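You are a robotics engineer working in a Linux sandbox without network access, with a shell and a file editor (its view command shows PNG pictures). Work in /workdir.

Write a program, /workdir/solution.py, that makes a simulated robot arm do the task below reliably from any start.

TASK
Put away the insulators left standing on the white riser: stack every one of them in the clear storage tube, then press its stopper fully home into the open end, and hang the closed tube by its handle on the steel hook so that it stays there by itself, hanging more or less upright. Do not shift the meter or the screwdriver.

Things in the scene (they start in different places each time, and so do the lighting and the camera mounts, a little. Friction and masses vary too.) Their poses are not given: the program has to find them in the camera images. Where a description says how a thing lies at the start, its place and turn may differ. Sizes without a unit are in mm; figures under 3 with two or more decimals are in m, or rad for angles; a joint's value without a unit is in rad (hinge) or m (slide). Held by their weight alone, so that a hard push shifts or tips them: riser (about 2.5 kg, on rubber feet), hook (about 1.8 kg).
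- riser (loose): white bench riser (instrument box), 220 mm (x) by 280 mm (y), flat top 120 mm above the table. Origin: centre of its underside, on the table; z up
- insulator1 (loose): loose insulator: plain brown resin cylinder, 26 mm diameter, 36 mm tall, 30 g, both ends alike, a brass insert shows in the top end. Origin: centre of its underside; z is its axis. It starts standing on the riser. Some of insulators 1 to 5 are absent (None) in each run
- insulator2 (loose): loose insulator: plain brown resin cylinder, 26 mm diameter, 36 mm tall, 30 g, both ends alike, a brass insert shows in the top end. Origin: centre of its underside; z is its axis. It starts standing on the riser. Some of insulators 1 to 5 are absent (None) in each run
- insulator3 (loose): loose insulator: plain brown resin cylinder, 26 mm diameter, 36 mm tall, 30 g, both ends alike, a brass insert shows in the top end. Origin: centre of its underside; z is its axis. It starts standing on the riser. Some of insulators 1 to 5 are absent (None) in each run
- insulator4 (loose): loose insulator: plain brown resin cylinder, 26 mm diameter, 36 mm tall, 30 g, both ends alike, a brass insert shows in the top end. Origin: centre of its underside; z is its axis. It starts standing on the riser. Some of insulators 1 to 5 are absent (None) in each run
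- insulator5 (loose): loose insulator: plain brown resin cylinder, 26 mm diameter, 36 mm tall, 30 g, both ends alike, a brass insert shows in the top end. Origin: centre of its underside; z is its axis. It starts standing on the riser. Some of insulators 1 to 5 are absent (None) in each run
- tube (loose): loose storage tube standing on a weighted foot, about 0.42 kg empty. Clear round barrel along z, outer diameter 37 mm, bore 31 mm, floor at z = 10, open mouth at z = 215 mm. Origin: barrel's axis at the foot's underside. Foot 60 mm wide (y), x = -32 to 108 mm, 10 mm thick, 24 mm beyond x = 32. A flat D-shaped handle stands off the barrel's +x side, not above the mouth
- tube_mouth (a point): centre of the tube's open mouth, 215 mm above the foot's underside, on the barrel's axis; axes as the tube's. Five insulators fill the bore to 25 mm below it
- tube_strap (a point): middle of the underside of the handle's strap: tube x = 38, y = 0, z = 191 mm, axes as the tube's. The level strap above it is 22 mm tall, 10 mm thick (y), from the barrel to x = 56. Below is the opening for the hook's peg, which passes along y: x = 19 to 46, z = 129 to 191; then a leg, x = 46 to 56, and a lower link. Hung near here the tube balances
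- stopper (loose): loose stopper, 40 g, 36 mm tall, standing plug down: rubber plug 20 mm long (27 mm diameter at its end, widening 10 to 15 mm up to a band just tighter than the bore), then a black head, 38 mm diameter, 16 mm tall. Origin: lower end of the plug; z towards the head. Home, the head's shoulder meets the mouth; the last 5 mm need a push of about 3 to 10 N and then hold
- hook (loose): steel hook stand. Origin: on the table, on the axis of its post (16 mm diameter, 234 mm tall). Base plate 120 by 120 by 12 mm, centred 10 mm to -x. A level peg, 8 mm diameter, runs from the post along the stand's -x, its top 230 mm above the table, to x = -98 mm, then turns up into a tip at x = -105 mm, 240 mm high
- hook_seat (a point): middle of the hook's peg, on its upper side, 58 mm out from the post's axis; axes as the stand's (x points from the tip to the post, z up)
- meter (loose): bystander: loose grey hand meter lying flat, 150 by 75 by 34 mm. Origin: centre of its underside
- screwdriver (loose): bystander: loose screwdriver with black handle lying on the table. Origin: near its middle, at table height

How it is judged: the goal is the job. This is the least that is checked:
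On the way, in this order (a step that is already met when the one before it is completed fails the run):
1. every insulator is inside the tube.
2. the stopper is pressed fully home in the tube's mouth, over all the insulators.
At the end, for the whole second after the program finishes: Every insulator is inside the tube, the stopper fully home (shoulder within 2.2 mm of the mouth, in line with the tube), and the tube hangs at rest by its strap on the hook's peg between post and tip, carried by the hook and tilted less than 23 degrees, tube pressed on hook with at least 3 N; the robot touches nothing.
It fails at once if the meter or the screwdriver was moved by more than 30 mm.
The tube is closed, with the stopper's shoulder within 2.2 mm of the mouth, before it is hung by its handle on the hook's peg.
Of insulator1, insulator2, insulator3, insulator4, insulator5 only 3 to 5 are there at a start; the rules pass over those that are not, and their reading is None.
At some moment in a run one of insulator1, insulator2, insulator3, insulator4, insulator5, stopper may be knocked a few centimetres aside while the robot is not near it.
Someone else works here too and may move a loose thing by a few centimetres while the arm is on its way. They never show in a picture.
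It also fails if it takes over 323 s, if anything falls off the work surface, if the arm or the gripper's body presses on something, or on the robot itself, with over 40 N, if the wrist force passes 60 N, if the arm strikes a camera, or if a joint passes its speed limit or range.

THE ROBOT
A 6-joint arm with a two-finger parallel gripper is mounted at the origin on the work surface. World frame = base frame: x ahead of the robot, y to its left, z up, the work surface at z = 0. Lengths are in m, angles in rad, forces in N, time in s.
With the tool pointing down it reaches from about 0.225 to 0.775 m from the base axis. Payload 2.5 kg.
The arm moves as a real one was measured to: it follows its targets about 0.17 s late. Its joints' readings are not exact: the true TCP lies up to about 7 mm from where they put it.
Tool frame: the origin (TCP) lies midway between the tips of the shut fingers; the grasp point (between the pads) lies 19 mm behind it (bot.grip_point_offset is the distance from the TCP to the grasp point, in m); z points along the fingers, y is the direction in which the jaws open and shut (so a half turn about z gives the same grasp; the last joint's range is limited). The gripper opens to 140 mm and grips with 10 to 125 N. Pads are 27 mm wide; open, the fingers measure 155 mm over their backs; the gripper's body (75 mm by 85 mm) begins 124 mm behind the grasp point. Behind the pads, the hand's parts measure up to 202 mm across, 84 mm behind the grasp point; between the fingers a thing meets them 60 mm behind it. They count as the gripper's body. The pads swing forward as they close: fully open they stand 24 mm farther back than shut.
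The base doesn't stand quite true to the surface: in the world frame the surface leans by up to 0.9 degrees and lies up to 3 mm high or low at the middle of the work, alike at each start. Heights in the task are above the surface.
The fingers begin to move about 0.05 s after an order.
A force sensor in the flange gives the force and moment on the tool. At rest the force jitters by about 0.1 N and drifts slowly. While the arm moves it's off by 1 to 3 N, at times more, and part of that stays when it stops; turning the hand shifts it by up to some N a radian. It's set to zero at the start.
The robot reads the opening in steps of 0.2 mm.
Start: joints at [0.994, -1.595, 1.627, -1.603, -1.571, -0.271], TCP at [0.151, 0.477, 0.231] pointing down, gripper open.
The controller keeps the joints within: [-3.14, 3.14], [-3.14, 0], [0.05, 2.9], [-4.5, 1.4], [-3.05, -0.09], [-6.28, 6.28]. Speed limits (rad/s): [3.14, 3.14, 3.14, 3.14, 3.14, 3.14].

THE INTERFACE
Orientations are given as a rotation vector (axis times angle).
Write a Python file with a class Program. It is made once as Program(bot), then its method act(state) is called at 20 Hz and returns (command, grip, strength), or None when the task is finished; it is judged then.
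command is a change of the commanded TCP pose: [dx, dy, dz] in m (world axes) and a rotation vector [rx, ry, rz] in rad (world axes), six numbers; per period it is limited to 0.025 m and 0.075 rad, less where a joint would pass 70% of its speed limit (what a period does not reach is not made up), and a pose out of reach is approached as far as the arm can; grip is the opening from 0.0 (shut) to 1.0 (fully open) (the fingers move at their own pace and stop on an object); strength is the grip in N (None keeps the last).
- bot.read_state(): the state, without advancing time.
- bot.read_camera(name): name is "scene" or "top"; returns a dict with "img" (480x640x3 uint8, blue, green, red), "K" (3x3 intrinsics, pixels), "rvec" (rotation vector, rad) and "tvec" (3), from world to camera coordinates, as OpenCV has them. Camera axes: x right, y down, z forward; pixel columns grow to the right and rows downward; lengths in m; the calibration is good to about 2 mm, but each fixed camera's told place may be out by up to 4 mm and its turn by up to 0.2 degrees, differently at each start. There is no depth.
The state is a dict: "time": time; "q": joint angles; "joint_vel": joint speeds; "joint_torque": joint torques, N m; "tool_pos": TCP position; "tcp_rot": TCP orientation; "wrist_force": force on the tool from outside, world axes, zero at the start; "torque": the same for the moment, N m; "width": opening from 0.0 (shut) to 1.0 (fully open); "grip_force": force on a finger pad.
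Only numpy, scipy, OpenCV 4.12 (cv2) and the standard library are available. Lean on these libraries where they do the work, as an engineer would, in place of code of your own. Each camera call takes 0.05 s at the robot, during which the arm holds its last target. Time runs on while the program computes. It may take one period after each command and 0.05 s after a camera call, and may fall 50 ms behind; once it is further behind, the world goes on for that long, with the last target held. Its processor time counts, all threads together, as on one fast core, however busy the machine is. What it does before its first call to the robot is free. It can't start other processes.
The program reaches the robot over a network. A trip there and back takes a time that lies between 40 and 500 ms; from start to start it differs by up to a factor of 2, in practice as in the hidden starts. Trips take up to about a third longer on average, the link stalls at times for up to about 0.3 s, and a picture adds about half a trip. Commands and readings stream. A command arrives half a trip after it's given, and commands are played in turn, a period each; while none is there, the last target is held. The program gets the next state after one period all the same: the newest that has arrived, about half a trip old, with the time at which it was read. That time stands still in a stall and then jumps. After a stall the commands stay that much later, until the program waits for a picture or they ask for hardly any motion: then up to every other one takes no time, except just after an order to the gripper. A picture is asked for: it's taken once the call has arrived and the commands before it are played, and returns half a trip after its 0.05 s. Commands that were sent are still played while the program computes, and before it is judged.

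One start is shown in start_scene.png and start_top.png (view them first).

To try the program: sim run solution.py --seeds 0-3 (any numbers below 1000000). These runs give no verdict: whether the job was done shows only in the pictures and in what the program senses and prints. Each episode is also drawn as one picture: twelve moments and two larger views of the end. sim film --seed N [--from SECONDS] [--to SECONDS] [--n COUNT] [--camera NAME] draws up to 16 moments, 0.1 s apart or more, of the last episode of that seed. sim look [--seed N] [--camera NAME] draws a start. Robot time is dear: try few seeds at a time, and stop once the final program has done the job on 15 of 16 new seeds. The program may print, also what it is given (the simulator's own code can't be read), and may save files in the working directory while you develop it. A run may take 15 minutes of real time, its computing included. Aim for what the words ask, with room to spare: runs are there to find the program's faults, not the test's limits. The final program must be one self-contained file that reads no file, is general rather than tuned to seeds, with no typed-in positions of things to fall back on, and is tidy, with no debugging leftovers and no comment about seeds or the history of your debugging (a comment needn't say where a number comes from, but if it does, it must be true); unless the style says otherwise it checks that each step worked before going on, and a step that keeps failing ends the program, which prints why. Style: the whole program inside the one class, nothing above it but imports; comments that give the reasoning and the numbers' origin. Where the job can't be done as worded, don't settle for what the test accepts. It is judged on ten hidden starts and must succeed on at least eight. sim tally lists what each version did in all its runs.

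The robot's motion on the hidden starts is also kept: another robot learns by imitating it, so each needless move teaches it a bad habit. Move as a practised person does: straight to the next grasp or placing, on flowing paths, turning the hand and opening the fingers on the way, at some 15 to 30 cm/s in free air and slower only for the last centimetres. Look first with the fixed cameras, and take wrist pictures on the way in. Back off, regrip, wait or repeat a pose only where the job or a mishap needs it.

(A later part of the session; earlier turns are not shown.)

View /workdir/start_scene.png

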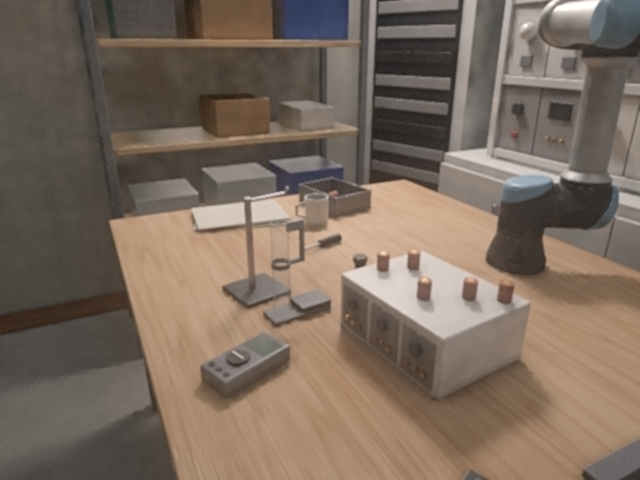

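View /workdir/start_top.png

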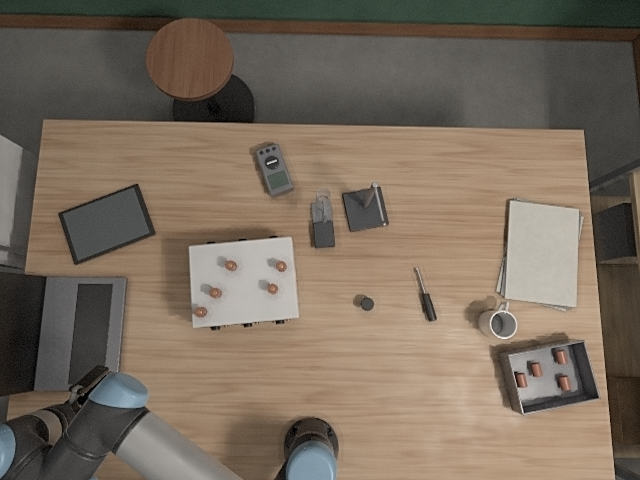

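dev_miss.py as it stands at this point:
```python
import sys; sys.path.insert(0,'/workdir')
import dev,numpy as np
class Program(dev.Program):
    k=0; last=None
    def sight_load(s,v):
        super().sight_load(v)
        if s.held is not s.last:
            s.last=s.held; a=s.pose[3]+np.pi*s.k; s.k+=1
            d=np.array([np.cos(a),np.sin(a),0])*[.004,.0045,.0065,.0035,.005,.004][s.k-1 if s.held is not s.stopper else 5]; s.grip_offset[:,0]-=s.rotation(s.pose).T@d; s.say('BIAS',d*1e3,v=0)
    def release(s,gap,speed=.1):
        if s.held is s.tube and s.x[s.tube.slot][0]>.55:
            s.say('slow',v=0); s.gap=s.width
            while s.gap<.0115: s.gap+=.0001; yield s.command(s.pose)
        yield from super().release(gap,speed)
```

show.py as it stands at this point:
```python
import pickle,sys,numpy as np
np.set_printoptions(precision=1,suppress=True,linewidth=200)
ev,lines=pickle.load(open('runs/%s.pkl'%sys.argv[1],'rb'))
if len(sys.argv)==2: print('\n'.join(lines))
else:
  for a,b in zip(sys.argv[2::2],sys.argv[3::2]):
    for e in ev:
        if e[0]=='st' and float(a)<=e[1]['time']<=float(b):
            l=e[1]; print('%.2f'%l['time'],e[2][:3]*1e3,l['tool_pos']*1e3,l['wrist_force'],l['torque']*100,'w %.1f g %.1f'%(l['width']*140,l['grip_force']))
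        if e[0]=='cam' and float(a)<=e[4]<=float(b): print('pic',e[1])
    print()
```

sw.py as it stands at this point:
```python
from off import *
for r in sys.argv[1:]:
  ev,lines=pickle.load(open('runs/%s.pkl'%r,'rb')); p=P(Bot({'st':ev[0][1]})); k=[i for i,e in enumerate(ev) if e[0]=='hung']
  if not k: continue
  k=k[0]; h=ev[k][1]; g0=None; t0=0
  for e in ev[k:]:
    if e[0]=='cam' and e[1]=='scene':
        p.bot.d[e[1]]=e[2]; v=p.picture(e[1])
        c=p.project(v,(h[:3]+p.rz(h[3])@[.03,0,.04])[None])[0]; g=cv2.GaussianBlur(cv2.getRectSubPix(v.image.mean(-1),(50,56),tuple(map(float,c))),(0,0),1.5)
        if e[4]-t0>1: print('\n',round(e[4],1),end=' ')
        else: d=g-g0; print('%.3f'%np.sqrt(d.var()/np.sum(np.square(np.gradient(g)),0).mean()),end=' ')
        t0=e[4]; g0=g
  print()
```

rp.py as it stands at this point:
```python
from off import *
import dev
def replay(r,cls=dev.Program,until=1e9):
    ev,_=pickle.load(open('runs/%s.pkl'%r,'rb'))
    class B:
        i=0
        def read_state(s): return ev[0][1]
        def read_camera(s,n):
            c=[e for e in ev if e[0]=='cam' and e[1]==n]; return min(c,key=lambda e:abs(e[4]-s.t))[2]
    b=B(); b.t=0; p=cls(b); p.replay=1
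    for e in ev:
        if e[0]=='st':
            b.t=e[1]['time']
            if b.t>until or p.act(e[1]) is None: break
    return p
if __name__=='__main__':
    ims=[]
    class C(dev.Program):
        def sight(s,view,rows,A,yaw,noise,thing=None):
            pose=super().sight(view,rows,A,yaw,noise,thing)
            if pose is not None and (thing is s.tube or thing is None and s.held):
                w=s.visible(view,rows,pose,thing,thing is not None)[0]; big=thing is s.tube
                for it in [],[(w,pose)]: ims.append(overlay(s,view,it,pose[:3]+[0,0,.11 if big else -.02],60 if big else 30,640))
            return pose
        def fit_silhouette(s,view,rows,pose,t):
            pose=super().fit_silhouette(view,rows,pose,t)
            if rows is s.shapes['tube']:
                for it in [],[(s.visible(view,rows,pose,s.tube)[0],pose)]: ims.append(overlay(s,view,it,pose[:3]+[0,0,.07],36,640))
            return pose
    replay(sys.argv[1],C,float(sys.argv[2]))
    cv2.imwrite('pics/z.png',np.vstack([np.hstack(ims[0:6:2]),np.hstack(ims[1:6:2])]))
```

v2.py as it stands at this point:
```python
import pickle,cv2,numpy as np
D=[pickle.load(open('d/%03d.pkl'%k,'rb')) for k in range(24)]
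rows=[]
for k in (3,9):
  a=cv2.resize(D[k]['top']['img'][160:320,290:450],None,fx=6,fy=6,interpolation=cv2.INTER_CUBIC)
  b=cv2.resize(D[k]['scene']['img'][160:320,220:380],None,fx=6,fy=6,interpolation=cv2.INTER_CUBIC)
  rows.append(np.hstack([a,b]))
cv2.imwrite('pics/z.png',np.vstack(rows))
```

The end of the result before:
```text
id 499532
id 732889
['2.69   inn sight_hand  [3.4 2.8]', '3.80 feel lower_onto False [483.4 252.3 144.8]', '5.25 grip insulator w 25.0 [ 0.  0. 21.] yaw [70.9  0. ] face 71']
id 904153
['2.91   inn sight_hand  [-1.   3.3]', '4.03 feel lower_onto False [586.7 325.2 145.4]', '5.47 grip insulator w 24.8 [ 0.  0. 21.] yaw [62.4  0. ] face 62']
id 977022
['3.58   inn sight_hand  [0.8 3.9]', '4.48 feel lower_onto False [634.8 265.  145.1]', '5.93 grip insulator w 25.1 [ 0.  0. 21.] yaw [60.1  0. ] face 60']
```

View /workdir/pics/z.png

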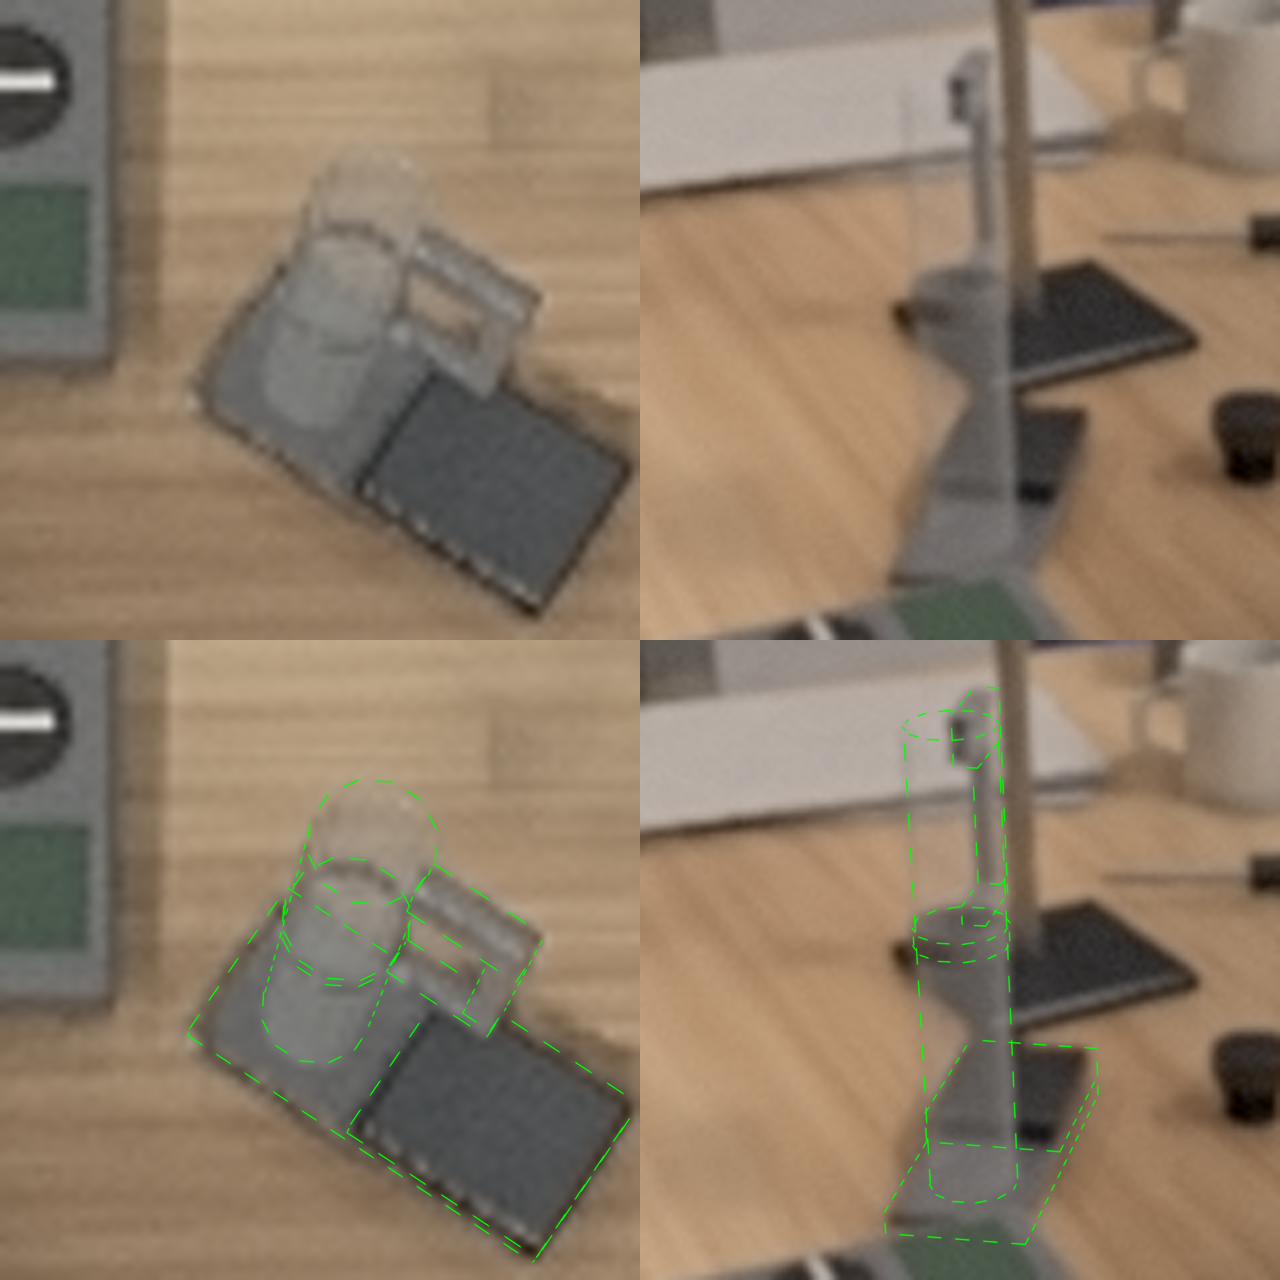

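```bash
cd /workdir; sim run dev_miss.py --seeds 1 | grep -v "met the rim" > o1.txt; sim run dev.py --seeds 30-33 > o2.txt; cat o1.txt o2.txt; for r in $(cat o1.txt o2.txt | grep -o "id [0-9]*" | cut -c4-); do echo == $r; python3 show.py $r | grep -E "sight_|ratio|stack|pressed|unmoved|cpu 0.[2-9]" | tr -s ' ' | tr '\n' '|'; python3 sw.py $r; done
```

```text
seed 1: ran (82.64 s, 0.28 s of it while the program computed)
  peaks (forces smoothed over 0.04 s; joint_speed as a share of its limit): {'wrist_N': 25.35, 'joint_speed': 0.29}; upsets: ['insulator4 knocked at 38.7 s']
  printed:
    id 326894
    6.58 BIAS [1.3 3.8 0. ]
    13.62 BIAS [-1.5 -4.3  0. ]
    15.13 rim insulator shift [0. 0.] sd [0.7 1.1] push [-0.6  3.2 15.4]
    16.68 rim insulator shift [1.  3.5] sd [0.8 1.1] push None
    22.75 BIAS [2.1 6.1 0. ]
    24.36 rim insulator shift [0. 0.] sd [0.9 1.7] push [-3.4 -0.5 16.8]
    26.56 rim insulator shift [-1.5 -3.5] sd [0.9 1.7] push None
    31.82 BIAS [-1.1 -3.3  0. ]
    33.34 rim insulator shift [0. 0.] sd [0.9 1.6] push [-0.9  3.2 15.3]
    34.89 rim insulator shift [1.  3.5] sd [0.9 1.6] push None
    40.16 BIAS [1.6 4.7 0. ]
    41.72 rim insulator shift [0. 0.] sd [0.9 1.7] push [-3.1 -0.9 13.6]
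    43.27 rim insulator shift [-1.  -3.5] sd [0.9 1.7] push None
    48.88 BIAS [-1.3 -3.8  0. ]
    50.39 rim stopper shift [0. 0.] sd [0.9 1.8] push [-1.   3.3 15.2]
    51.99 rim stopper shift [1.5 3.5] sd [0.9 1.8] push [-1.3  1.5  9.3]
    53.54 rim stopper shift [-2.   4.5] sd [0.9 1.8] push [-1.   2.  12.5]
    55.14 rim stopper shift [2.5 7.5] sd [0.9 1.8] push None
    58.24 unmoved tube scene False
    Mishap in hanging the tube: the tube was moved
    60.61 find hook [ 561.7 -320.3] -0.1
    60.61 find tube [ 665.1 -113.9] 1.8
    69.70 slow
    81.08 hang score 0.71 waited 7.7
    Done: 5 insulators stowed, the tube closed and hung.
seed 1 drawn, picture: /workdir/pics/film_33_1.png
1 run
seed 30: ran (79.64 s, 0.99 s of it while the program computed)
  peaks (forces smoothed over 0.04 s; joint_speed as a share of its limit): {'wrist_N': 54.08, 'joint_speed': 0.23}
  printed:
    id 806392
    8.59 rim insulator shift [0. 0.] sd [0.8 1.2] push [-2.6  0.2 12. ]
    The insulator met the rim.
    10.29 rim insulator shift [-1.  -3.5] sd [0.8 1.2] push [-3.9  1.4 21.5]
    The insulator met the rim.
    12.05 rim insulator shift [1.5 3. ] sd [0.8 1.2] push [-4.2 -1.7 19.7]
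    The insulator met the rim.
    13.75 rim insulator shift [-3.5  0. ] sd [0.8 1.2] push [-3.   1.5 20.3]
    The insulator met the rim.
    15.49 rim insulator shift [ 3. -2.] sd [0.8 1.2] push [-5.5  0.6 22.1]
    The insulator met the rim.
    17.30 rim insulator shift [-5.  -4.5] sd [0.8 1.2] push [-1.3  2.4 19.6]
    The insulator met the rim.
    19.14 rim insulator shift [ 2. -6.] sd [0.8 1.2] push [-10.    2.6  41.7]
    The insulator met the rim.
    21.04 rim insulator shift [-2.5  3.5] sd [0.8 1.2] push [ 0.1 -4.2 17.3]
    The insulator met the rim.
    Mishap in stowing an insulator: the insulator does not go into the mouth
    23.64 find hook [ 662.8 -267.5] 0.0
    23.64 find tube [622.2 -54.5] -1.6
    23.64 find stopper [ 357.4 -252.6] 0.0
    27.95 rim insulator shift [0. 0.] sd [0.7 2.1] push [-4.5  1.1 20.6]
    The insulator met the rim.
    29.60 rim insulator shift [-1.5 -3.5] sd [0.7 2.1] push [-3.6  1.9 18.8]
    The insulator met the rim.
    31.35 rim insulator shift [1.5 3.5] sd [0.7 2.1] push [-4.1 -1.2 19.7]
    The insulator met the rim.
    33.05 rim insulator shift [ 2.5 -2.5] sd [0.7 2.1] push [-4.5  1.6 21.3]
    The insulator met the rim.
    34.81 rim insulator shift [-3.5  0.5] sd [0.7 2.1] push [-3.3  0.7 19.5]
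    The insulator met the rim.
    36.55 rim insulator shift [-3. -7.] sd [0.7 2.1] push [-3.2  2.3 20.4]
    The insulator met the rim.
    38.21 rim insulator shift [-5.5 -3.5] sd [0.7 2.1] push [-3.7  0.3 20.1]
    The insulator met the rim.
    39.95 rim insulator shift [ 1. -7.] sd [0.7 2.1] push [-6.3  1.8 22.7]
    The insulator met the rim.
    Mishap in stowing an insulator: the insulator does not go into the mouth
    42.55 find hook [ 662.3 -267.6] 0.1
    42.55 find tube [620.6 -59.8] -2.1
    42.55 find stopper [ 356.8 -253. ] 0.0
    46.88 rim insulator shift [0. 0.] sd [0.7 2.5] push [-4.1  1.2 22.3]
    The insulator met the rim.
    48.52 rim insulator shift [-1.5 -4. ] sd [0.7 2.5] push [-2.7  1.6 18.2]
    The insulator met the rim.
    50.33 rim insulator shift [1.5 4. ] sd [0.7 2.5] push [-3.1 -4.  18.9]
    The insulator met the rim.
    52.02 rim insulator shift [-3.5  0. ] sd [0.7 2.5] push [-2.1  2.  19.5]
    The insulator met the rim.
    53.77 rim insulator shift [ 3.5 -0.5] sd [0.7 2.5] push [-5.5  0.6 22.4]
    The insulator met the rim.
    55.62 rim insulator shift [-3.5 -7.5] sd [0.7 2.5] push [-1.5  2.3 19.3]
    The insulator met the rim.
    57.38 rim insulator shift [ 2.  -4.5] sd [0.7 2.5] push [-5.1  0.1 21.3]
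    The insulator met the rim.
    59.18 rim insulator shift [-5.5 -4. ] sd [0.7 2.5] push [-3.   1.7 23.5]
    The insulator met the rim.
    Mishap in stowing an insulator: the insulator does not go into the mouth
    61.77 find hook [ 661.8 -267.3] -0.0
    61.77 find tube [615.1 -66.5] -2.2
    61.77 find stopper [ 356.2 -252.5] 0.0
    65.66 rim insulator shift [0. 0.] sd [0.7 2.7] push [-1.   2.4 15.4]
    The insulator met the rim.
    67.26 rim insulator shift [1.5 4. ] sd [0.7 2.7] push [-4.4 -0.2 19.6]
    The insulator met the rim.
    69.02 rim insulator shift [-1.5 -4. ] sd [0.7 2.7] push [-1.9  1.4 17.6]
    The insulator met the rim.
    70.72 rim insulator shift [3.5 0.5] sd [0.7 2.7] push [-4.6 -0.4 19.3]
    The insulator met the rim.
    72.47 rim insulator shift [-3.  2.] sd [0.7 2.7] push [-2.8  1.3 20.1]
    The insulator met the rim.
    74.32 rim insulator shift [-3.5 -7.5] sd [0.7 2.7] push [-3.   1.3 20.8]
    The insulator met the rim.
    76.01 rim insulator shift [ 2.  -3.5] sd [0.7 2.7] push [-5.2 -0.4 20.1]
    The insulator met the rim.
    77.72 rim insulator shift [-4.5 -2.5] sd [0.7 2.7] push [-2.7  1.2 19.3]
    The insulator met the rim.
    Stopped: stowing an insulator keeps failing: the insulator does not go into the mouth
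seed 31: ran (86.3 s, 0.83 s of it while the program computed)
  peaks (forces smoothed over 0.04 s; joint_speed as a share of its limit): {'wrist_N': 47.2, 'joint_speed': 0.38}; upsets: ['tube was moved 18 mm at 8.4 s', 'stopper knocked at 34.4 s']
  printed:
    id 235581
    8.89 rim insulator shift [0. 0.] sd [0.9 1.3] push [-6.3  0.4 33.1]
    The insulator met the rim.
    10.54 rim insulator shift [-1.5 -3. ] sd [0.9 1.3] push [-5.4  0.4 26. ]
    The insulator met the rim.
    12.19 rim insulator shift [-4.  0.] sd [0.9 1.3] push [-5.7 -0.4 28. ]
    The insulator met the rim.
    13.99 rim insulator shift [ 1.  -5.5] sd [0.9 1.3] push [-5.4  0.6 24. ]
    The insulator met the rim.
    15.74 rim insulator shift [-4.5 -5.5] sd [0.9 1.3] push [-5.1 -0.3 23.6]
    The insulator met the rim.
    17.49 rim insulator shift [-2. -9.] sd [0.9 1.3] push [-5.1 -1.  22.5]
    The insulator met the rim.
    19.24 rim insulator shift [-7.5 -8.5] sd [0.9 1.3] push [-4.8 -1.8 21.2]
    The insulator met the rim.
    20.94 rim insulator shift [ -5.  -11.5] sd [0.9 1.3] push [-3.9 -1.2 16. ]
    The insulator met the rim.
    Mishap in stowing an insulator: the insulator does not go into the mouth
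    23.04 find hook [ 668.3 -206.1] 0.0
    23.04 find tube [501.2  17.3] 0.2
    23.04 find stopper [ 434.  -147.2] 0.0
    48.62 unmoved stopper scene False
    48.62 unmoved stopper top False
    48.62 find stopper [46.9  0.1] 0.0
    64.74 unmoved tube scene False
    Mishap in hanging the tube: the tube was moved
    66.50 find hook [ 667.8 -206.3] 0.1
    66.50 find tube [499.7  17.9] 0.3
    84.67 hang score 0.70 waited 7.3
    Done: 5 insulators stowed, the tube closed and hung.
seed 32: stopped at 80.82 s: the program stopped with an error, or used up its computing time (80.82 s, 0.61 s of it while the program computed)
  peaks (forces smoothed over 0.04 s; joint_speed as a share of its limit): {'wrist_N': 56.12, 'joint_speed': 0.41}; upsets: ['stopper knocked at 22.3 s']
  printed:
    Traceback (most recent call last):
      File "/workdir/dev.py", line 22, in act
        if r is None and not getattr(s,'replay',0): os.makedirs('/workdir/runs',exist_ok=True); pickle.dump((s.rec.ev,s.lines),open('/workdir/runs/%s.pkl'%s.id,'wb'))
                                                                                                ~~~~~~~~~~~^^^^^^^^^^^^^^^^^^^^^^^^^^^^^^^^^^^^^^^^^^^^^^^^^^^^^^^^^^^
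    OSError: [Errno 27] File too large
    id 711292
    7.99 rim insulator shift [0. 0.] sd [0.9 1.3] push [-4.9  2.5 25.2]
    The insulator met the rim.
    9.54 rim insulator shift [-2. -3.] sd [0.9 1.3] push [-4.6  5.1 26.1]
    The insulator met the rim.
    11.19 rim insulator shift [2. 3.] sd [0.9 1.3] push [-7.5  0.7 25.8]
    The insulator met the rim.
    13.39 rim insulator shift [ 2.5 -2.5] sd [0.9 1.3] push None
    27.20 unmoved tube scene False
    Mishap in closing the tube: a finger landed on something
    30.97 find hook [ 590.8 -314.4] -0.0
    30.97 find tube [411.4 -58.6] -0.3
    30.97 find stopper [ 354.4 -131.2] 0.0
    38.91 rim stopper shift [0. 0.] sd [0.8 1. ] push [-5.6  3.7 25.3]
    The stopper met the rim.
    40.46 rim stopper shift [-2.  -2.5] sd [0.8 1. ] push [-4.4  4.8 24.6]
    The stopper met the rim.
    42.06 rim stopper shift [2.  2.5] sd [0.8 1. ] push [-6.7  1.2 23.6]
    The stopper met the rim.
    44.26 rim stopper shift [ 2.5 -2.5] sd [0.8 1. ] push None
    48.01 unmoved tube scene False
    Mishap in hanging the tube: the tube was moved
    49.67 find hook [ 590.7 -314.7] -0.0
    49.67 find tube [407.  -58.3] 2.7
    80.55 hang score 0.63 waited 20.1
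    Done: 3 insulators stowed, the tube closed and hung.
seed 33: ran (63.76 s, 0.3 s of it while the program computed)
  peaks (forces smoothed over 0.04 s; joint_speed as a share of its limit): {'wrist_N': 29.78, 'joint_speed': 0.37}; upsets: ['insulator1 knocked at 55.2 s']
  printed:
    id 307064
    36.88 unmoved tube scene False
    45.77 unmoved tube scene False
    Mishap in hanging the tube: the tube was moved
    47.53 find hook [ 599.  -260.5] 0.2
    47.53 find tube [ 442.8 -219.6] -1.6
    62.12 hang score 0.74 waited 4.8
    Done: 4 insulators stowed, the tube closed and hung.
seed 30 drawn, picture: /workdir/pics/film_37_30.png
seed 31 drawn, picture: /workdir/pics/film_37_31.png
seed 32 drawn, picture: /workdir/pics/film_37_32.png
seed 33 drawn, picture: /workdir/pics/film_37_33.png
4 run
== 326894
2.77 inn sight_hand [3.2 2.9]|6.58 ratio insulator scene 0.80|6.58 inn sight_load [ 1.8 -0. ]|10.30 stack 1 0.131 0.090|13.62 ratio tube scene 0.83|13.62 ratio insulator scene 0.80|13.62 inn sight_load [ 0.4 -0.6]|18.83 ratio insulator scene 0.81|18.83 ratio tube scene 0.83|18.83 stack 2 0.101 0.066|22.75 ratio tube scene 0.82|22.75 inn sight_load [ 0.1 -0.4]|28.36 stack 3 0.114 0.079|31.82 ratio tube scene 0.83|31.82 inn sight_load [ 0. -0.3]|36.69 ratio insulator scene 0.70|36.69 ratio tube scene 0.76|36.69 stack 4 0.118 0.079|40.16 ratio tube scene 0.77|40.16 inn sight_load [ 0. -0.6]|45.17 ratio tube scene 0.79|45.17 stack 5 0.127 0.087|48.88 ratio tube scene 0.75|48.88 inn sight_load [0.5 1.4]|57.09 pressed: short 0.9 moved [-1.8 -1.4]|58.24 ratio tube scene 0.68|58.24 unmoved tube scene False|58.24 ratio hook scene 0.84|60.61 cpu 0.52|
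 73.4 0.629 0.356 0.395 0.542 0.164 0.464 0.476 0.122 0.361 0.253 0.277 0.356 0.146 0.287 0.283 0.133 0.270 0.200 0.158 0.231 0.137 0.182 0.174 0.092 0.145 0.089 0.094 0.073 0.066 
== 806392
3.11 inn sight_hand [ 3.4 -9.9]|6.70 inn sight_load [0.1 0.9]|23.64 cpu 0.98|26.42 inn sight_load [0.5 3.8]|42.55 cpu 0.92|45.28 inn sight_load [-3.1 3.7]|64.58 inn sight_load [4.8 3.6]|== 235581
3.57 inn sight_hand [-0.8 5. ]|7.33 inn sight_load [-0.2 -0.3]|23.04 cpu 0.91|25.36 inn sight_load [-0.4 1.2]|32.68 inn sight_load [-0.1 0.6]|39.45 inn sight_load [-0.1 -0. ]|42.41 unmoved tube scene None|45.77 inn sight_load [0.5 0.5]|48.62 ratio tube scene 0.73|48.62 ratio stopper scene 0.10|48.62 unmoved stopper scene False|48.62 ratio stopper top 0.12|48.62 unmoved stopper top False|48.62 stack 4 0.108 0.058|52.19 ratio tube scene 0.74|52.19 inn sight_load [-0.1 0.2]|52.19 cpu 0.20|55.65 ratio tube scene 0.72|55.65 stack 5 0.109 0.066|59.58 ratio tube scene 0.73|59.58 inn sight_load [0. 0.2]|63.09 pressed: short -0.2 moved [-0.7 1. ]|64.74 ratio tube scene 0.60|64.74 unmoved tube scene False|66.50 cpu 0.53|
 77.4 0.544 0.753 0.499 0.252 0.525 0.492 0.130 0.330 0.453 0.296 0.185 0.381 0.360 0.147 0.208 0.315 0.238 0.105 0.186 0.191 0.135 0.093 0.108 0.093 
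== 711292
== 307064
0.00 cpu 0.98|2.82 inn sight_hand [0.2 2. ]|7.58 ratio insulator scene 0.78|7.58 inn sight_load [ 2.2 -1.5]|12.53 ratio tube scene 0.84|12.53 stack 1 0.091 0.053|17.14 ratio tube scene 0.82|17.14 ratio insulator scene 0.78|17.14 inn sight_load [-0.8 -1.2]|21.06 ratio tube scene 0.84|21.06 stack 2 0.106 0.064|25.23 ratio tube scene 0.80|25.23 ratio insulator scene 0.78|25.23 inn sight_load [ 0.5 -0.9]|29.15 ratio tube scene 0.82|29.15 stack 3 0.095 0.055|33.37 ratio tube scene 0.79|33.37 inn sight_load [-0.4 -0.8]|36.88 ratio stopper scene 0.81|36.88 ratio tube scene 0.64|36.88 unmoved tube scene False|40.65 ratio tube scene 0.77|40.65 inn sight_load [ 0.3 -0.3]|44.17 pressed: short 0.0 moved [-0.9 0.2]|45.77 ratio tube scene 0.69|45.77 unmoved tube scene False|47.53 cpu 0.62|
 57.4 0.337 0.318 0.335 0.092 0.288 0.249 0.197 0.090 0.135 0.186 0.168 0.079 0.106 0.108 0.066 
Traceback (most recent call last):
  File "/workdir/show.py", line 3, in <module>
    ev,lines=pickle.load(open('runs/%s.pkl'%sys.argv[1],'rb'))
             ~~~~~~~~~~~^^^^^^^^^^^^^^^^^^^^^^^^^^^^^^^^^^^^^^
_pickle.UnpicklingError: pickle data was truncated
Traceback (most recent call last):
  File "/workdir/sw.py", line 3, in <module>
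    ev,lines=pickle.load(open('runs/%s.pkl'%r,'rb')); p=P(Bot({'st':ev[0][1]})); k=[i for i,e in enumerate(ev) if e[0]=='hung']
             ~~~~~~~~~~~^^^^^^^^^^^^^^^^^^^^^^^^^^^^
_pickle.UnpicklingError: pickle data was truncated
```

```bash
cd /workdir; rm runs/711292.pkl; cat > hs.py <<'E'
from rp import *
ims=[]
class C(dev.Program):
    def sight(s,view,rows,A,yaw,noise,thing=None):
        pre=np.r_[s.apparent(view,A)@s.x,yaw]; pose=super().sight(view,rows,A,yaw,noise,thing)
        if thing is None and not s.held:
            w=s.visible(view,rows,pose,thing,False)[0]; ims.append(np.vstack([overlay(s,view,it,pre[:3]+[0,0,.03],48,480) for it in([(w,pre)],[(w,pose)])])); print(s.lines[-1])
        return pose
for r in sys.argv[1:]: replay(r,C,4)
while len(ims)%4: ims.append(ims[0]*0)
cv2.imwrite('pics/z.png',np.vstack([np.hstack(ims[i:i+4]) for i in range(0,len(ims),4)]))
E
python3 hs.py 806392 235581 307064 326894 527933 255201
```

View /workdir/pics/z.png

```text
id 817256
3.11   inn sight  [ 3.4 -9.9]
id 463277
3.57   inn sight  [-0.8  5. ]
id 035747
2.82   inn sight  [0.2 2. ]
id 666416
2.77   inn sight  [3.2 2.9]
id 305884
2.91   inn sight  [-1.   3.3]
id 916378
3.58   inn sight  [0.8 3.9]
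```

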